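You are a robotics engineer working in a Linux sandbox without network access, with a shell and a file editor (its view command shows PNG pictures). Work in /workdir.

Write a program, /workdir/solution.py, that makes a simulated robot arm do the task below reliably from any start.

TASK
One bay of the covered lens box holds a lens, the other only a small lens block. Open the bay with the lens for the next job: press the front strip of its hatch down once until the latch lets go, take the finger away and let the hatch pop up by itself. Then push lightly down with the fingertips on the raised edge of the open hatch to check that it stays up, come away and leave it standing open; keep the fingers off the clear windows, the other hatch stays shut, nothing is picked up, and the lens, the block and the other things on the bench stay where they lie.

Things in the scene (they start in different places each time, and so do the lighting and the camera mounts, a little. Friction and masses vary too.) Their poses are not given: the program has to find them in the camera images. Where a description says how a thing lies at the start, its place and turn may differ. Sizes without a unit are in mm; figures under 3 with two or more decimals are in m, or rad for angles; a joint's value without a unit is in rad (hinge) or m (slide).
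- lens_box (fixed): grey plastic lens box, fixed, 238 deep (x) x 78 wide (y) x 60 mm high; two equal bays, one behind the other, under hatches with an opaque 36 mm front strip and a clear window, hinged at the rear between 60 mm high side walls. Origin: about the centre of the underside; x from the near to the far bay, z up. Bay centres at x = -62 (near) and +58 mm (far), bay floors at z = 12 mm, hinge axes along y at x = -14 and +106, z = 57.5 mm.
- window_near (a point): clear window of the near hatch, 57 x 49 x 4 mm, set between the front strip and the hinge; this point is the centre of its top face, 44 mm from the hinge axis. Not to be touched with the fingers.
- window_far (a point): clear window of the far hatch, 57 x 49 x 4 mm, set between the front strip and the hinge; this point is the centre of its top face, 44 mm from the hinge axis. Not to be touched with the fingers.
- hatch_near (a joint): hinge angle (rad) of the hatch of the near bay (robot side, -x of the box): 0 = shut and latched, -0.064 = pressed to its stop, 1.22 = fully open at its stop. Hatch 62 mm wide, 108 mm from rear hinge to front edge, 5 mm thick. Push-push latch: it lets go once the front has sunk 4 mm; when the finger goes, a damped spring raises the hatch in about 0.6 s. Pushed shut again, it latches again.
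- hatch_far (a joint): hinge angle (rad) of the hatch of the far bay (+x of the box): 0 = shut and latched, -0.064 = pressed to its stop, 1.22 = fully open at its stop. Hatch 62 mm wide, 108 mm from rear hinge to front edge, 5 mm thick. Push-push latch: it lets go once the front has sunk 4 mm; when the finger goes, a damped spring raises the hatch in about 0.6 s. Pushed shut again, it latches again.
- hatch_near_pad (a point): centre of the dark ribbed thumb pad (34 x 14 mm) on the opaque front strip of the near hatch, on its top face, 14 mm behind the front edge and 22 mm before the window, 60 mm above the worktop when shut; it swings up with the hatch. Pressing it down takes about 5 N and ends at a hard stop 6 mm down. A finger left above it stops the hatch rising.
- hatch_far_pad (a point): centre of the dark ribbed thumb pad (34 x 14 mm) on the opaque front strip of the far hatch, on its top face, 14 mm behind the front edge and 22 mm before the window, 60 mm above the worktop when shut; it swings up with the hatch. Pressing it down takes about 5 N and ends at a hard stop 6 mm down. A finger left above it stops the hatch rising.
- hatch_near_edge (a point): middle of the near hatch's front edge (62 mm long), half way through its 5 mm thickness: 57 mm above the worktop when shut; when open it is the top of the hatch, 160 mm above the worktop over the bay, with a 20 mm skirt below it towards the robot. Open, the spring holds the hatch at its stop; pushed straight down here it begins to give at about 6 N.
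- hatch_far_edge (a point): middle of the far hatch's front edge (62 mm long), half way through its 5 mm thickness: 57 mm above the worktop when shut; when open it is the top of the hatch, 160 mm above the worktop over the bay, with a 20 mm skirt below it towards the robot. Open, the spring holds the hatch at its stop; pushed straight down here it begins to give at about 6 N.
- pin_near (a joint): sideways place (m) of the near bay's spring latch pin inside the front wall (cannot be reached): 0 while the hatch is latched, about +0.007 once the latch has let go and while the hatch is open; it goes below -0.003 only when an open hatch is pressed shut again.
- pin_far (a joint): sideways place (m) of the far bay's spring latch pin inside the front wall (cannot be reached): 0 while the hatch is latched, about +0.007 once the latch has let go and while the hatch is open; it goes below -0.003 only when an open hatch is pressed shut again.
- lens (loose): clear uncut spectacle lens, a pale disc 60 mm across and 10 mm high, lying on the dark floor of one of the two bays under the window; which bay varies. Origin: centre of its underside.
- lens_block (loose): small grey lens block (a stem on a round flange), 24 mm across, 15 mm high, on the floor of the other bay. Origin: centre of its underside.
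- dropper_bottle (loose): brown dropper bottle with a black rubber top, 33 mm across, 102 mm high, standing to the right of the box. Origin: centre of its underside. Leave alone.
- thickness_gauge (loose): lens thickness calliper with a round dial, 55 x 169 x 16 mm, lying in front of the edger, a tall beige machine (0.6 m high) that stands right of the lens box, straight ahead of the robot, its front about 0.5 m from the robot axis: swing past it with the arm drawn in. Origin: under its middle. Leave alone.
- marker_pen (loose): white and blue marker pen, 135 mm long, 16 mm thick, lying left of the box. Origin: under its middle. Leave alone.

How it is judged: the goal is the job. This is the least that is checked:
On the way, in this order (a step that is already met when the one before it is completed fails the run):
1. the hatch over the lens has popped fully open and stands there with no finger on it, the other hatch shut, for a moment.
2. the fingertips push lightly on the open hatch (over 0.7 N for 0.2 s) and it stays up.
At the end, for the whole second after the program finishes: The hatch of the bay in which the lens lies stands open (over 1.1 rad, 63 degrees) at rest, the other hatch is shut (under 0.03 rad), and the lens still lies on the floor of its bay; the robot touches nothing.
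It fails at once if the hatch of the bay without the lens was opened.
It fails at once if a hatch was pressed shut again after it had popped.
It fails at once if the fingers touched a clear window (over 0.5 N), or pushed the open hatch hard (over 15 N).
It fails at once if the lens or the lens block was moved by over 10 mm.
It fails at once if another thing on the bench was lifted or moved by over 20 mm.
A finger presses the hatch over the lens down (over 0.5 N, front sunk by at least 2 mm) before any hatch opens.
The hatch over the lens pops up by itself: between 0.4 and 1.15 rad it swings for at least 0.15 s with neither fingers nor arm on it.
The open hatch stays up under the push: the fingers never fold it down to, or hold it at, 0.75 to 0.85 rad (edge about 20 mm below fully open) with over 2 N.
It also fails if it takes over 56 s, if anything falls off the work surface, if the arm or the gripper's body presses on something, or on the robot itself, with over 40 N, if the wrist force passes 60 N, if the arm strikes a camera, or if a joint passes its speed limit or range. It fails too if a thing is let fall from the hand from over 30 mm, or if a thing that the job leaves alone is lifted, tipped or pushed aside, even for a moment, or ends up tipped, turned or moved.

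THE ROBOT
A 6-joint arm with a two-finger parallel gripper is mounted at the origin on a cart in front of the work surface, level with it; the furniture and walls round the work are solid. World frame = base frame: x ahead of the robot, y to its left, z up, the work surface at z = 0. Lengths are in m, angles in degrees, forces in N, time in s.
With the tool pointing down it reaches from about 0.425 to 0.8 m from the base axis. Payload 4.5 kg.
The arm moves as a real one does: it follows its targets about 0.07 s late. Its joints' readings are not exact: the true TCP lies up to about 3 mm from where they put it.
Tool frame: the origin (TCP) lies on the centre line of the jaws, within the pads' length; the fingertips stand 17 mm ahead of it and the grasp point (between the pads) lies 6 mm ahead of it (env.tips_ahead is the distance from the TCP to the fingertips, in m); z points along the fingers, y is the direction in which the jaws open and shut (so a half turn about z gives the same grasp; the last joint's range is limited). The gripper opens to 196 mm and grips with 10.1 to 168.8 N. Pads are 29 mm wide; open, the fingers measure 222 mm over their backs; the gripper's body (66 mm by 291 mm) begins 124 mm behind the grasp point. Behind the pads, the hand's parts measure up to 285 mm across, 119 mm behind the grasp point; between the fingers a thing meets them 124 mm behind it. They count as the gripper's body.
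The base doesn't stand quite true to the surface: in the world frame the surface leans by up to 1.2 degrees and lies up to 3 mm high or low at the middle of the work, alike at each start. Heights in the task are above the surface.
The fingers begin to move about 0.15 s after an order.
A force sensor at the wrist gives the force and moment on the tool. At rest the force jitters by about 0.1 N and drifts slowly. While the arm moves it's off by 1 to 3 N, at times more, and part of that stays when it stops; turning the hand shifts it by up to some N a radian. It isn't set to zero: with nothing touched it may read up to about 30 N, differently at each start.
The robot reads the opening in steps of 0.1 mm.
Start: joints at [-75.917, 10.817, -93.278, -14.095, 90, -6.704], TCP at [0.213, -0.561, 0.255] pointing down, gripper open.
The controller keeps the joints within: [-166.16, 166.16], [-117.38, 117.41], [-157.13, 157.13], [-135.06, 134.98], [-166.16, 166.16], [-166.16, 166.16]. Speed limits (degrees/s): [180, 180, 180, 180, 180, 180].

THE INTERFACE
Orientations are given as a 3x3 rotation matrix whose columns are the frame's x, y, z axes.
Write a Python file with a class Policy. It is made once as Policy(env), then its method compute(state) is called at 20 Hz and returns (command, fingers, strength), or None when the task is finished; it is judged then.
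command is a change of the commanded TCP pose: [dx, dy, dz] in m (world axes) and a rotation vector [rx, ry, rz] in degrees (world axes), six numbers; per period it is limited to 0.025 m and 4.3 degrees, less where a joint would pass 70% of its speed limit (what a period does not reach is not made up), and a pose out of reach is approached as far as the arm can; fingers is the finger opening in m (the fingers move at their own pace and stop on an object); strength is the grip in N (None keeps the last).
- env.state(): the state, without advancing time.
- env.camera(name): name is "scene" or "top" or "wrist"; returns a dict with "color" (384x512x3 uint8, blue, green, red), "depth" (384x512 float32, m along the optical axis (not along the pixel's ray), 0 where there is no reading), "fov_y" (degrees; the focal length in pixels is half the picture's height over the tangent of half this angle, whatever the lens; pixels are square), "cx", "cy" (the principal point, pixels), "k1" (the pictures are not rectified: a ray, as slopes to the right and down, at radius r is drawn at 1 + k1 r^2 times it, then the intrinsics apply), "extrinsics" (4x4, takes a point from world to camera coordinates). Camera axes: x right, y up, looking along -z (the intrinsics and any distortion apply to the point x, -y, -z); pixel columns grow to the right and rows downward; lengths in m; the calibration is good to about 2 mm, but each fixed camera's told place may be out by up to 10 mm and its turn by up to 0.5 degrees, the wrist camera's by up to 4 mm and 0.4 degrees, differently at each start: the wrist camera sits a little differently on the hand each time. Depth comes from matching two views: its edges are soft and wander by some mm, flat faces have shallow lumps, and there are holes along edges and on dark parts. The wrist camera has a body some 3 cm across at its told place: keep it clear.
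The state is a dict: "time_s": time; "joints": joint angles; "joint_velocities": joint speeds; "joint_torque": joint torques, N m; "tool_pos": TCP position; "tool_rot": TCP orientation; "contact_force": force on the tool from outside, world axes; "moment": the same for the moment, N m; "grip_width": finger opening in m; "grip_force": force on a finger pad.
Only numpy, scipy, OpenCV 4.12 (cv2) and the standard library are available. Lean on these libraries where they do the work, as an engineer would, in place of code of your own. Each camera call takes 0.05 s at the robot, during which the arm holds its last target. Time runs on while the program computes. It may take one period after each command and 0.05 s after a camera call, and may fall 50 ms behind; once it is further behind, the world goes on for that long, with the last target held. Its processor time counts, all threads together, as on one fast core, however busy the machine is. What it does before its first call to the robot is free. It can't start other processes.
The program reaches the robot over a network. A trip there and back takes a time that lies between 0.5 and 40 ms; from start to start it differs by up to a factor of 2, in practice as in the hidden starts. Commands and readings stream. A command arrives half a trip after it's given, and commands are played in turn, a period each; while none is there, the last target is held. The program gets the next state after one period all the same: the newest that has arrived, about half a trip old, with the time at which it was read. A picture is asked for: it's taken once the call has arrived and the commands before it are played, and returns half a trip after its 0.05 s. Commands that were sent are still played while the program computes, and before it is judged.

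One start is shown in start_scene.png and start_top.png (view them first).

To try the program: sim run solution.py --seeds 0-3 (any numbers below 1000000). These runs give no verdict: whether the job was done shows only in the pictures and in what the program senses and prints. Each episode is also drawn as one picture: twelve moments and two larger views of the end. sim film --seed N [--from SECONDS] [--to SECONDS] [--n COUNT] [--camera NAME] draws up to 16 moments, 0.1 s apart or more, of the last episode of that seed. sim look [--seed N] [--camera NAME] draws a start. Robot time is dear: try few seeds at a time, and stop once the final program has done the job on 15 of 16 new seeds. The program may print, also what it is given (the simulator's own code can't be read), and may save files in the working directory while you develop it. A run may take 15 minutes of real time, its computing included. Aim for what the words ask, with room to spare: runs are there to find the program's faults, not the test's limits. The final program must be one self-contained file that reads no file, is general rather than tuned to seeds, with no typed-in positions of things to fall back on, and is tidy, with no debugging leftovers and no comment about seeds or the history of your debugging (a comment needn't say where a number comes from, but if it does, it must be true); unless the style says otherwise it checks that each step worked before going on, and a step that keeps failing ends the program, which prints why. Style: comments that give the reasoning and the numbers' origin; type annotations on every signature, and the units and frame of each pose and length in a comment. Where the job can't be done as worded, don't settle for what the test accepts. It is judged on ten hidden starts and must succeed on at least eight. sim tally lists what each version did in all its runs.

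View /workdir/start_scene.png

View /workdir/start_top.png

```bash
cd /workdir; ls -la; sim --help; sim run --help; sim look --help; sim film --help; nproc; python3 -c "import matplotlib; print(matplotlib.__version__)"
```

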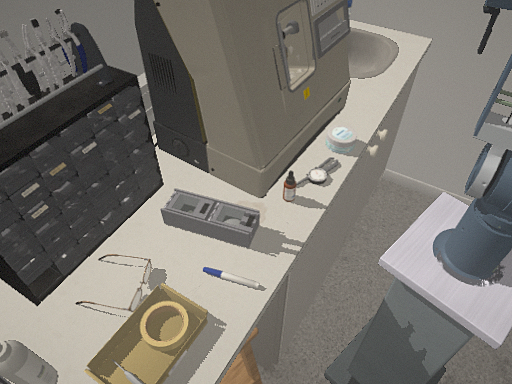

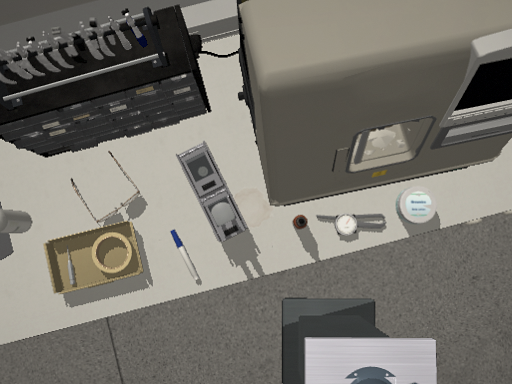

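```text
total 624
drwxr-xr-x  3 agent agent   4096 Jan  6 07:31 .
drwxr-xr-x 23 root  root    4096 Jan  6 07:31 ..
drwxr-xr-x  2 agent agent   4096 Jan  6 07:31 pics
-rw-r--r--  1 agent agent 348792 Jan  1  1970 start_scene.png
-rw-r--r--  1 agent agent 271920 Jan  1  1970 start_top.png
usage: sim [-h] {run,look,film,tally} ...

positional arguments:
  {run,look,film,tally}

options:
  -h, --help            show this help message and exit
usage: sim run [-h] [--seeds SEEDS] [--film] program

positional arguments:
  program

options:
  -h, --help     show this help message and exit
  --seeds SEEDS
  --film
usage: sim look [-h] [--seed SEED] [--camera CAMERA]

options:
  -h, --help       show this help message and exit
  --seed SEED
  --camera CAMERA
usage: sim film [-h] [--seed SEED] [--from START] [--to STOP] [--n N]
                [--camera CAMERA]

options:
  -h, --help       show this help message and exit
  --seed SEED
  --from START
  --to STOP
  --n N
  --camera CAMERA
4
Traceback (most recent call last):
  File "<string>", line 1, in <module>
    import matplotlib; print(matplotlib.__version__)
    ^^^^^^^^^^^^^^^^^
ModuleNotFoundError: No module named 'matplotlib'
```

```bash
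cd /workdir; mkdir -p dev; cat > dev/cap.py <<'E'
import numpy as np, pickle, time, os
class Policy:
    def __init__(s, env):
        s.env=env
        d={n:env.camera(n) for n in ("scene","top","wrist")}
        d['state']=env.state()
        print(d['state'], env.tips_ahead, [a for a in dir(env) if a[0]!='_'])
        for n in ("scene","top","wrist"):
            c=d[n]; print(n,{k:c[k] for k in c if k not in('color','depth')}, np.linalg.inv(c['extrinsics']))
        i=0
        while os.path.exists(f'/workdir/dev/cap{i}.pkl'): i+=1
        pickle.dump(d,open(f'/workdir/dev/cap{i}.pkl','wb'))
    def compute(s,state): return None
E
time sim run dev/cap.py --seeds 0-1; ls dev pics; sim look --seed 2 --camera wrist; sim tally
```

```text
seed 0: ran (1.47 s)
  peaks (forces smoothed over 0.04 s; joint_speed as a share of its limit): {'wrist_N': 0.03, 'joint_speed': 0.0}
  printed:
    {'time_s': 0.1667, 'joints': array([-75.91729001,  10.8453487 , -93.3216572 , -14.0732395 ,
            90.00004462,  -6.70367425]), 'joint_velocities': array([-0.00581062, -0.00360938,  0.04375765,  0.05268952,  0.01716572,
            0.03095588]), 'joint_torque': array([ 4.93977898e-01, -3.74533342e+01,  2.91329665e+01, -8.17962376e+00,
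            4.60532712e-02, -1.62369615e-02]), 'tool_pos': array([ 0.21284868, -0.56053788,  0.25470978]), 'tool_rot': array([[ 3.54884477e-01, -9.34910076e-01, -3.97449388e-04],
           [-9.34908748e-01, -3.54884648e-01,  1.58753600e-03],
           [-1.62525208e-03, -1.91812972e-04, -9.99998661e-01]]), 'contact_force': array([  6.17681668,  11.86044483, -19.78987058]), 'moment': array([ 0.39038555, -0.0233714 ,  0.10679519]), 'grip_force': 0.0, 'grip_width': 0.19656} 0.017 ['IKError', 'camera', 'state', 'tips_ahead']
    scene {'fov_y': 53.188619523593545, 'cx': 254.14858458952716, 'cy': 191.76848724849535, 'k1': -0.037935625337730594, 'extrinsics': array([[-0.68617593, -0.72739521, -0.00766812,  0.50265361],
           [ 0.52650942, -0.50389227,  0.68474843, -0.14992992],
           [-0.50194664,  0.46582055,  0.72873918, -0.89439368],
           [ 0.        ,  0.        ,  0.        ,  1.        ]])} [[-0.68617593  0.52650942 -0.50194664 -0.02508958]
     [-0.72739521 -0.50389227  0.46582055  0.70670626]
     [-0.00766812  0.68474843  0.72873918  0.7582984 ]
     [ 0.          0.          0.          1.        ]]
    top {'fov_y': 38.22653927986783, 'cx': 251.23649421057956, 'cy': 195.11323570819542, 'k1': -0.023760014978833108, 'extrinsics': array([[-1.09491435e-04, -9.99962263e-01,  8.68675092e-03,
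             2.95093197e-01],
           [ 9.98452197e-01,  3.73809147e-04,  5.56153859e-02,
            -4.92825949e-01],
           [-5.56165344e-02,  8.67939494e-03,  9.98414478e-01,
            -1.35714255e+00],
           [ 0.00000000e+00,  0.00000000e+00,  0.00000000e+00,
             1.00000000e+00]])} [[-1.09491435e-04  9.98452197e-01 -5.56165344e-02  4.16615896e-01]
     [-9.99962263e-01  3.73809147e-04  8.67939494e-03  3.07045461e-01]
     [ 8.68675092e-03  5.56153859e-02  9.98414478e-01  1.37983607e+00]
     [ 0.00000000e+00  0.00000000e+00  0.00000000e+00  1.00000000e+00]]
    wrist {'fov_y': 55.39925781956022, 'cx': 252.73544711375982, 'cy': 197.35292577413895, 'k1': 0.03852198874807924, 'extrinsics': array([[-9.35046246e-01, -3.54525186e-01,  6.40933887e-04,
            -2.10601388e-02],
           [ 3.47825919e-01, -9.17723999e-01, -1.91832717e-01,
            -5.64504778e-01],
           [ 6.85977300e-02, -1.79149528e-01,  9.81427429e-01,
            -6.01975118e-01],
           [ 0.00000000e+00,  0.00000000e+00,  0.00000000e+00,
             1.00000000e+00]])} [[-9.35046246e-01  3.47825919e-01  6.85977300e-02  2.17951316e-01]
     [-3.54525186e-01 -9.17723999e-01 -1.79149528e-01 -6.33369491e-01]
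     [ 6.40933887e-04 -1.91832717e-01  9.81427429e-01  4.82517905e-01]
     [ 0.00000000e+00  0.00000000e+00  0.00000000e+00  1.00000000e+00]]
seed 1: ran (1.47 s)
  peaks (forces smoothed over 0.04 s; joint_speed as a share of its limit): {'wrist_N': 0.03, 'joint_speed': 0.0}
  printed:
    {'time_s': 0.1667, 'joints': array([-75.91719554,  10.84517428, -93.32167421, -14.07308416,
            89.99995829,  -6.7035862 ]), 'joint_velocities': array([-0.00816587, -0.01240631,  0.00704293, -0.00187651, -0.01134902,
            0.01605393]), 'joint_torque': array([ 4.36443018e-01, -3.75338038e+01,  2.91977849e+01, -8.17840377e+00,
            1.33728008e-02, -1.95837651e-02]), 'tool_pos': array([ 0.21284894, -0.56053677,  0.25471083]), 'tool_rot': array([[ 3.54884582e-01, -9.34910036e-01, -3.98904547e-04],
           [-9.34908708e-01, -3.54884755e-01,  1.58713362e-03],
           [-1.62539230e-03, -1.90309918e-04, -9.99998661e-01]]), 'contact_force': array([  1.78332688, -11.02342646,  -5.16417959]), 'moment': array([0.03148081, 0.00077266, 0.01499368]), 'grip_force': 0.0, 'grip_width': 0.19656} 0.017 ['IKError', 'camera', 'state', 'tips_ahead']
    scene {'fov_y': 53.188619523593545, 'cx': 254.14858458952716, 'cy': 191.76848724849535, 'k1': -0.037935625337730594, 'extrinsics': array([[-0.64234794, -0.76639164,  0.00574302,  0.54761953],
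           [ 0.55803604, -0.46255294,  0.68894162, -0.18145184],
           [-0.52534265,  0.44574504,  0.72479408, -0.87603813],
           [ 0.        ,  0.        ,  0.        ,  1.        ]])} [[-0.64234794  0.55803604 -0.52534265 -0.00720124]
     [-0.76639164 -0.46255294  0.44574504  0.7262496 ]
     [ 0.00574302  0.68894162  0.72479408  0.75681199]
     [ 0.          0.          0.          1.        ]]
    top {'fov_y': 38.22653927986783, 'cx': 251.23649421057956, 'cy': 195.11323570819542, 'k1': -0.023760014978833108, 'extrinsics': array([[-0.01908984, -0.99975987,  0.01075969,  0.29082404],
           [ 0.99932477, -0.01874141,  0.03160331, -0.44887913],
           [-0.03139407,  0.01135573,  0.99944257, -1.36199945],
           [ 0.        ,  0.        ,  0.        ,  1.        ]])} [[-0.01908984  0.99932477 -0.03139407  0.4113691 ]
     [-0.99975987 -0.01874141  0.01135573  0.29780807]
     [ 0.01075969  0.03160331  0.99944257  1.37229713]
     [ 0.          0.          0.          1.        ]]
    wrist {'fov_y': 55.39925781956022, 'cx': 252.73544711375982, 'cy': 197.35292577413895, 'k1': 0.03852198874807924, 'extrinsics': array([[-9.35046246e-01, -3.54525186e-01,  6.40933887e-04,
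            -2.10583731e-02],
           [ 3.47825919e-01, -9.17723999e-01, -1.91832717e-01,
            -5.64503845e-01],
           [ 6.85977300e-02, -1.79149528e-01,  9.81427429e-01,
            -6.01979501e-01],
           [ 0.00000000e+00,  0.00000000e+00,  0.00000000e+00,
             1.00000000e+00]])} [[-9.35046246e-01  3.47825919e-01  6.85977300e-02  2.17952943e-01]
     [-3.54525186e-01 -9.17723999e-01 -1.79149528e-01 -6.33368793e-01]
     [ 6.40933887e-04 -1.91832717e-01  9.81427429e-01  4.82522384e-01]
     [ 0.00000000e+00  0.00000000e+00  0.00000000e+00  1.00000000e+00]]
2 run
dev:
cap.py
cap0.pkl
cap1.pkl

pics:
picture: /workdir/pics/look_1.png
version 1, dev/cap.py: 2 runs, on seeds 0-1; peak wrist force 0 N, highest fall 0 mm, largest shift of a thing to be left alone 0 mm
The program as it stands hasn't run.

real	0m4.740s
user	0m0.025s
sys	0m0.000s
```

```bash
cd /workdir; sim run dev/cap.py --seeds 2-7 >/dev/null; cat > dev/ortho.py <<'E'
import numpy as np, cv2, pickle, sys
def cloud(c):
    h,w=c['depth'].shape; f=h/2/np.tan(np.radians(c['fov_y'])/2)
    u,v=np.meshgrid(np.arange(w),np.arange(h))
    xd=(u-c['cx'])/f; yd=(v-c['cy'])/f; x,y=xd,yd
    for _ in range(5):
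        s=1+c['k1']*(x*x+y*y); x=xd/s; y=yd/s
    d=c['depth']; T=np.linalg.inv(c['extrinsics'])
    return np.stack([x*d,-y*d,-d],-1)@T[:3,:3].T+T[:3,3]
def hm(c,lo=-.02,hi=.1):
    P=cloud(c); im=cv2.applyColorMap(np.clip((P[...,2]-lo)/(hi-lo)*255,0,255).astype('u1'),cv2.COLORMAP_TURBO); im[c['depth']==0]=0; return im
if __name__=='__main__':
    rows=[]
    for i in range(8):
        d=pickle.load(open(f'dev/cap{i}.pkl','rb')); c=d['top']
        rows.append(np.vstack([c['color'][100:290,120:330],hm(c)[100:290,120:330]]))
    cv2.imwrite('dev/a.png',cv2.resize(np.vstack([np.hstack(rows[:4]),np.hstack(rows[4:])]),None,fx=2,fy=2,interpolation=cv2.INTER_CUBIC))
    d=pickle.load(open(f'dev/cap0.pkl','rb'))
    cv2.imwrite('dev/b.png',np.vstack([np.hstack([d[n]['color'] for n in('scene','top','wrist')]),np.hstack([hm(d[n]) for n in('scene','top','wrist')])]))
    P=cloud(d['top']); 
    for px in [(150,195),(238,235),(200,275),(90,260),(100,210),(205,500),(222,300)]: print(px,P[px])
E
python3 dev/ortho.py
```

View /workdir/dev/a.png

View /workdir/dev/b.png

```text
(150, 195) [0.56806205 0.4188567  0.0093886 ]
(238, 235) [0.34933957 0.324304   0.00338698]
(200, 275) [ 0.44148687  0.22296895 -0.0107226 ]
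(90, 260) [0.59290997 0.27253783 0.55580404]
(100, 210) [0.69298728 0.38028615 0.00241902]
(205, 500) [ 0.42244248 -0.7546633  -0.89430126]
(222, 300) [ 0.38547954  0.16217071 -0.00534315]
```

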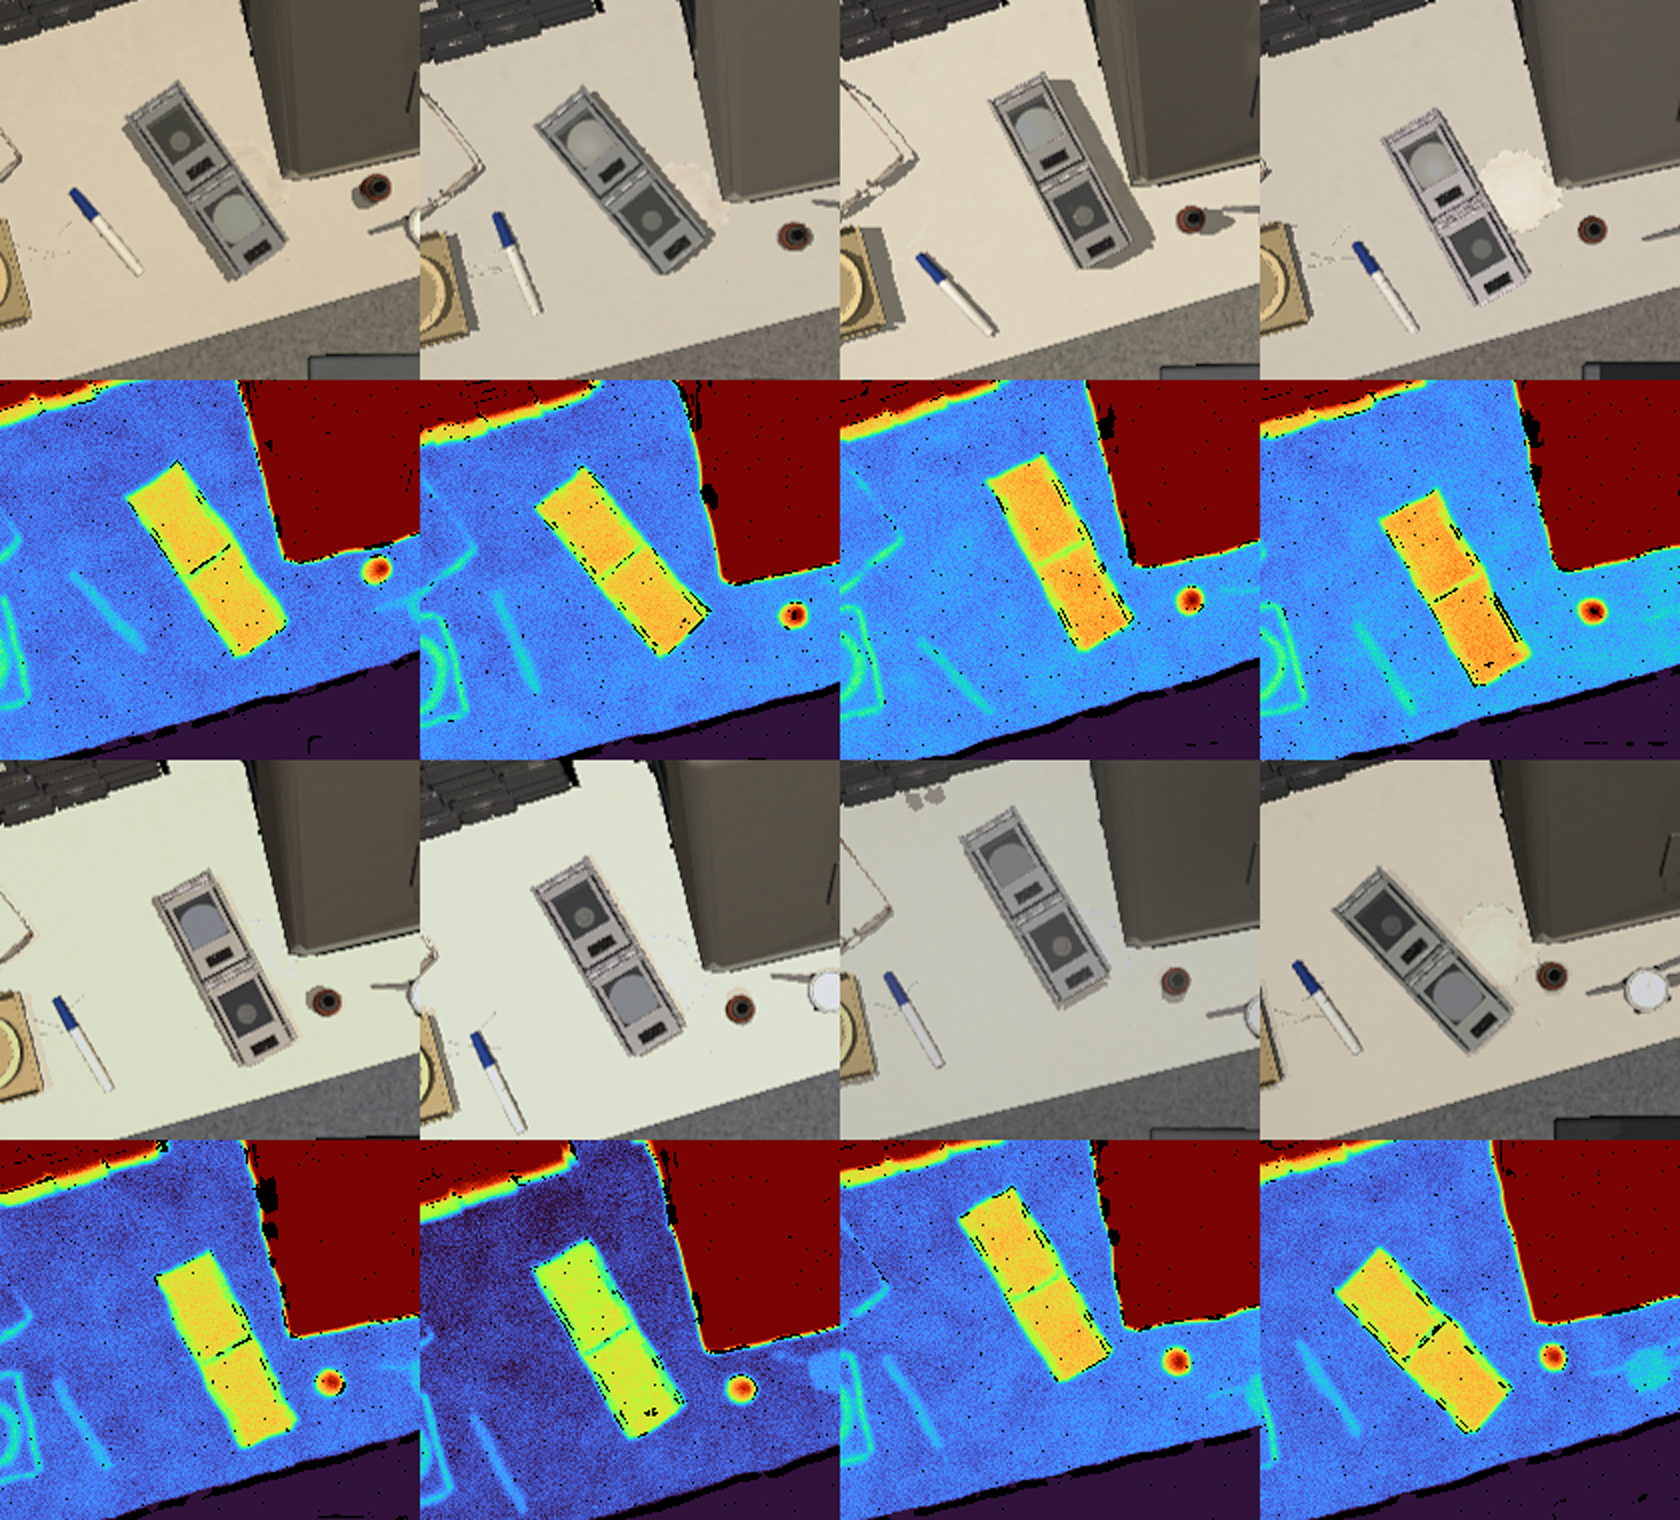

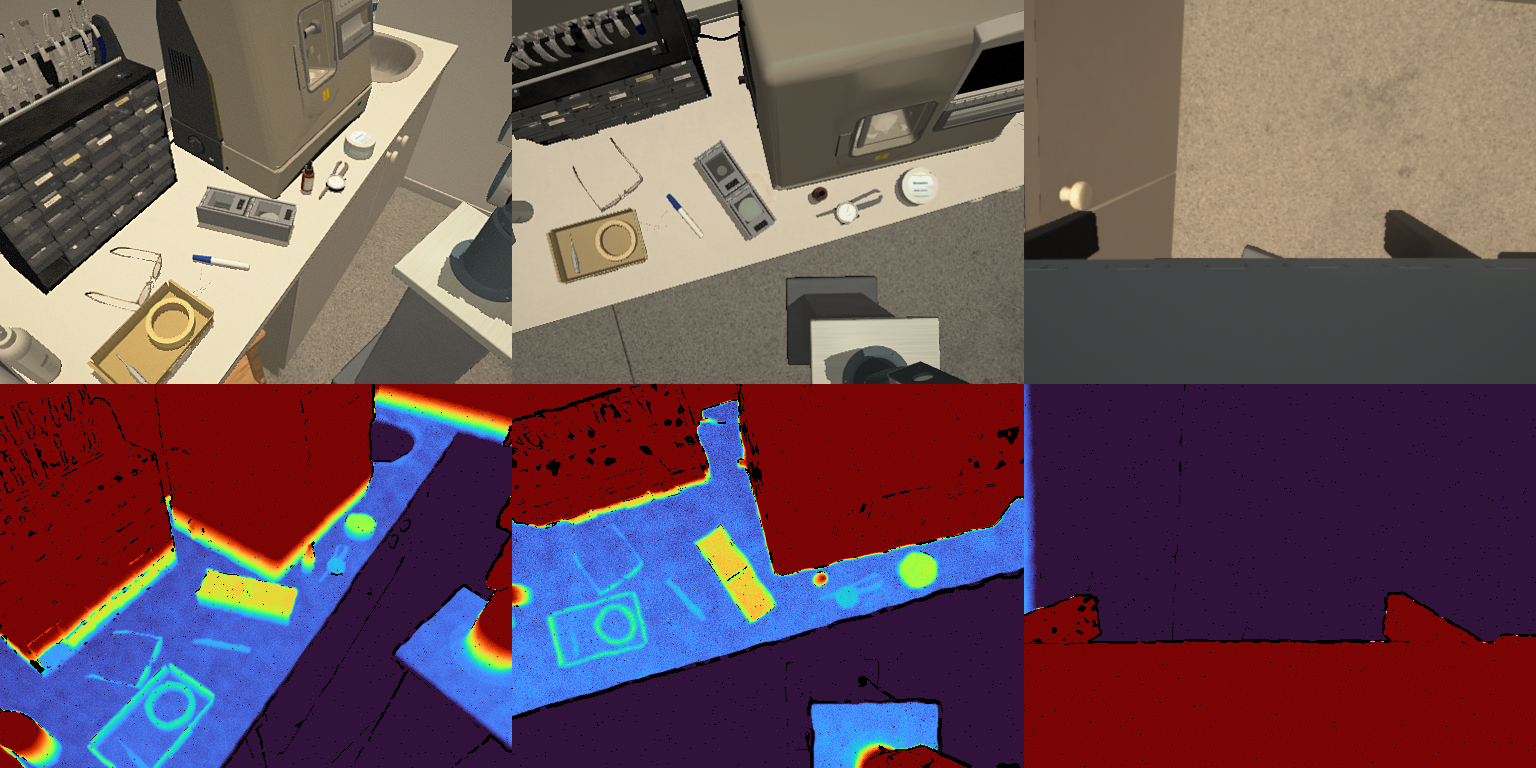

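```bash
cd /workdir; cat > dev/map.py <<'E'
from ortho import *
out=[]
for i in (0,3,6,7):
    d=pickle.load(open(f'dev/cap{i}.pkl','rb'))
    P=np.vstack([cloud(d[n])[(d[n]['depth']>0)&(cv2.dilate(d[n]['depth'],np.ones((3,3)))-cv2.erode(d[n]['depth'],np.ones((3,3)))<0.04)] for n in('top','scene')])
    S=600;H=np.full((600,900),-1.)
    r=((1.0-P[:,0])*S).astype(int); c=((0.9-P[:,1])*S).astype(int); ok=(r>=0)&(r<600)&(c>=0)&(c<900)
    np.maximum.at(H,(r[ok],c[ok]),P[ok,2])
    im=cv2.applyColorMap(np.clip(H/.65*255,0,255).astype('u1'),cv2.COLORMAP_TURBO); im[H<-.05]=0
    for R in(.4,.5,.6,.7,.8): cv2.circle(im,(540,600),int(R*S),(255,255,255),1)
    out.append(im)
    rr=np.hypot(P[:,0],P[:,1])
    print(i)
    for z in np.arange(.05,.7,.05):
        m=(P[:,2]>z)&(P[:,2]<z+.05)&(P[:,0]>.3)&(abs(P[:,1])<.4)
        if m.sum()>10:
            k=np.argsort(rr[m])[5]; 
            a=np.radians(15); u=P[m,:2]@[np.cos(a),np.sin(a)]; v=P[m,:2]@[-np.sin(a),np.cos(a)]
            e=(u>.5)&(u<.75)&(v<.2)
            print(f' z {z:.2f} rmin {rr[m][k]:.3f}',P[m][k].round(3),'side',np.sort(v[e])[-5].round(3) if e.sum()>5 else '')
cv2.imwrite('dev/a.png',np.vstack([np.hstack(out[:2]),np.hstack(out[2:])]))
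E
python3 dev/map.py
```

View /workdir/dev/a.png

```text
0
 z 0.05 rmin 0.465 [0.443 0.142 0.065] side 0.2
 z 0.10 rmin 0.506 [0.487 0.139 0.125] side 0.123
 z 0.15 rmin 0.512 [0.491 0.146 0.161] side 0.124
 z 0.20 rmin 0.518 [0.512 0.076 0.204] side 0.124
 z 0.25 rmin 0.531 [0.522 0.095 0.254] side 0.123
 z 0.30 rmin 0.547 [0.533 0.122 0.308] side 0.123
 z 0.35 rmin 0.560 [0.545 0.127 0.36 ] side 0.122
 z 0.40 rmin 0.575 [0.559 0.133 0.4  ] side 0.12
 z 0.45 rmin 0.588 [0.578 0.109 0.452] side 0.123
 z 0.50 rmin 0.600 [0.597 0.063 0.503] side 0.122
 z 0.55 rmin 0.623 [0.614 0.102 0.551] side 0.121
 z 0.60 rmin 0.665 [ 0.661 -0.072  0.601] side -0.239
3
 z 0.05 rmin 0.451 [ 0.44  -0.099  0.05 ] side 0.199
 z 0.10 rmin 0.509 [0.488 0.145 0.123] side 0.12
 z 0.15 rmin 0.514 [0.506 0.093 0.157] side 0.121
 z 0.20 rmin 0.521 [0.514 0.082 0.211] side 0.12
 z 0.25 rmin 0.533 [0.521 0.11  0.258] side 0.12
 z 0.30 rmin 0.548 [0.535 0.119 0.304] side 0.122
 z 0.35 rmin 0.561 [0.552 0.102 0.354] side 0.12
 z 0.40 rmin 0.579 [0.566 0.121 0.401] side 0.119
 z 0.45 rmin 0.591 [0.579 0.117 0.454] side 0.12
 z 0.50 rmin 0.602 [0.597 0.079 0.5  ] side 0.106
 z 0.55 rmin 0.619 [0.613 0.084 0.551] side 0.105
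 z 0.60 rmin 0.661 [ 0.658 -0.055  0.601] side -0.211
6
 z 0.05 rmin 0.456 [ 0.444 -0.103  0.051] side 0.2
 z 0.10 rmin 0.508 [0.491 0.133 0.119] side 0.12
 z 0.15 rmin 0.516 [0.497 0.139 0.152] side 0.12
 z 0.20 rmin 0.524 [0.515 0.094 0.211] side 0.119
 z 0.25 rmin 0.535 [0.529 0.079 0.25 ] side 0.119
 z 0.30 rmin 0.548 [0.536 0.113 0.302] side 0.118
 z 0.35 rmin 0.563 [0.549 0.128 0.355] side 0.119
 z 0.40 rmin 0.579 [0.569 0.107 0.406] side 0.118
 z 0.45 rmin 0.592 [0.578 0.129 0.453] side 0.118
 z 0.50 rmin 0.604 [0.595 0.106 0.502] side 0.116
 z 0.55 rmin 0.622 [0.614 0.098 0.55 ] side 0.108
 z 0.60 rmin 0.662 [ 0.66  -0.042  0.6  ] side -0.211
7
 z 0.05 rmin 0.471 [0.414 0.225 0.054] side 0.198
 z 0.10 rmin 0.499 [0.482 0.131 0.104] side 0.12
 z 0.15 rmin 0.510 [0.5   0.103 0.152] side 0.12
 z 0.20 rmin 0.517 [0.506 0.106 0.205] side 0.119
 z 0.25 rmin 0.528 [0.519 0.098 0.254] side 0.119
 z 0.30 rmin 0.544 [0.534 0.101 0.3  ] side 0.118
 z 0.35 rmin 0.557 [0.544 0.119 0.35 ] side 0.118
 z 0.40 rmin 0.576 [0.559 0.137 0.407] side 0.117
 z 0.45 rmin 0.588 [0.574 0.125 0.451] side 0.116
 z 0.50 rmin 0.604 [0.597 0.094 0.502] side 0.115
 z 0.55 rmin 0.622 [0.613 0.11  0.55 ] side 0.11
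 z 0.60 rmin 0.660 [ 0.658 -0.05   0.6  ] side -0.217
```

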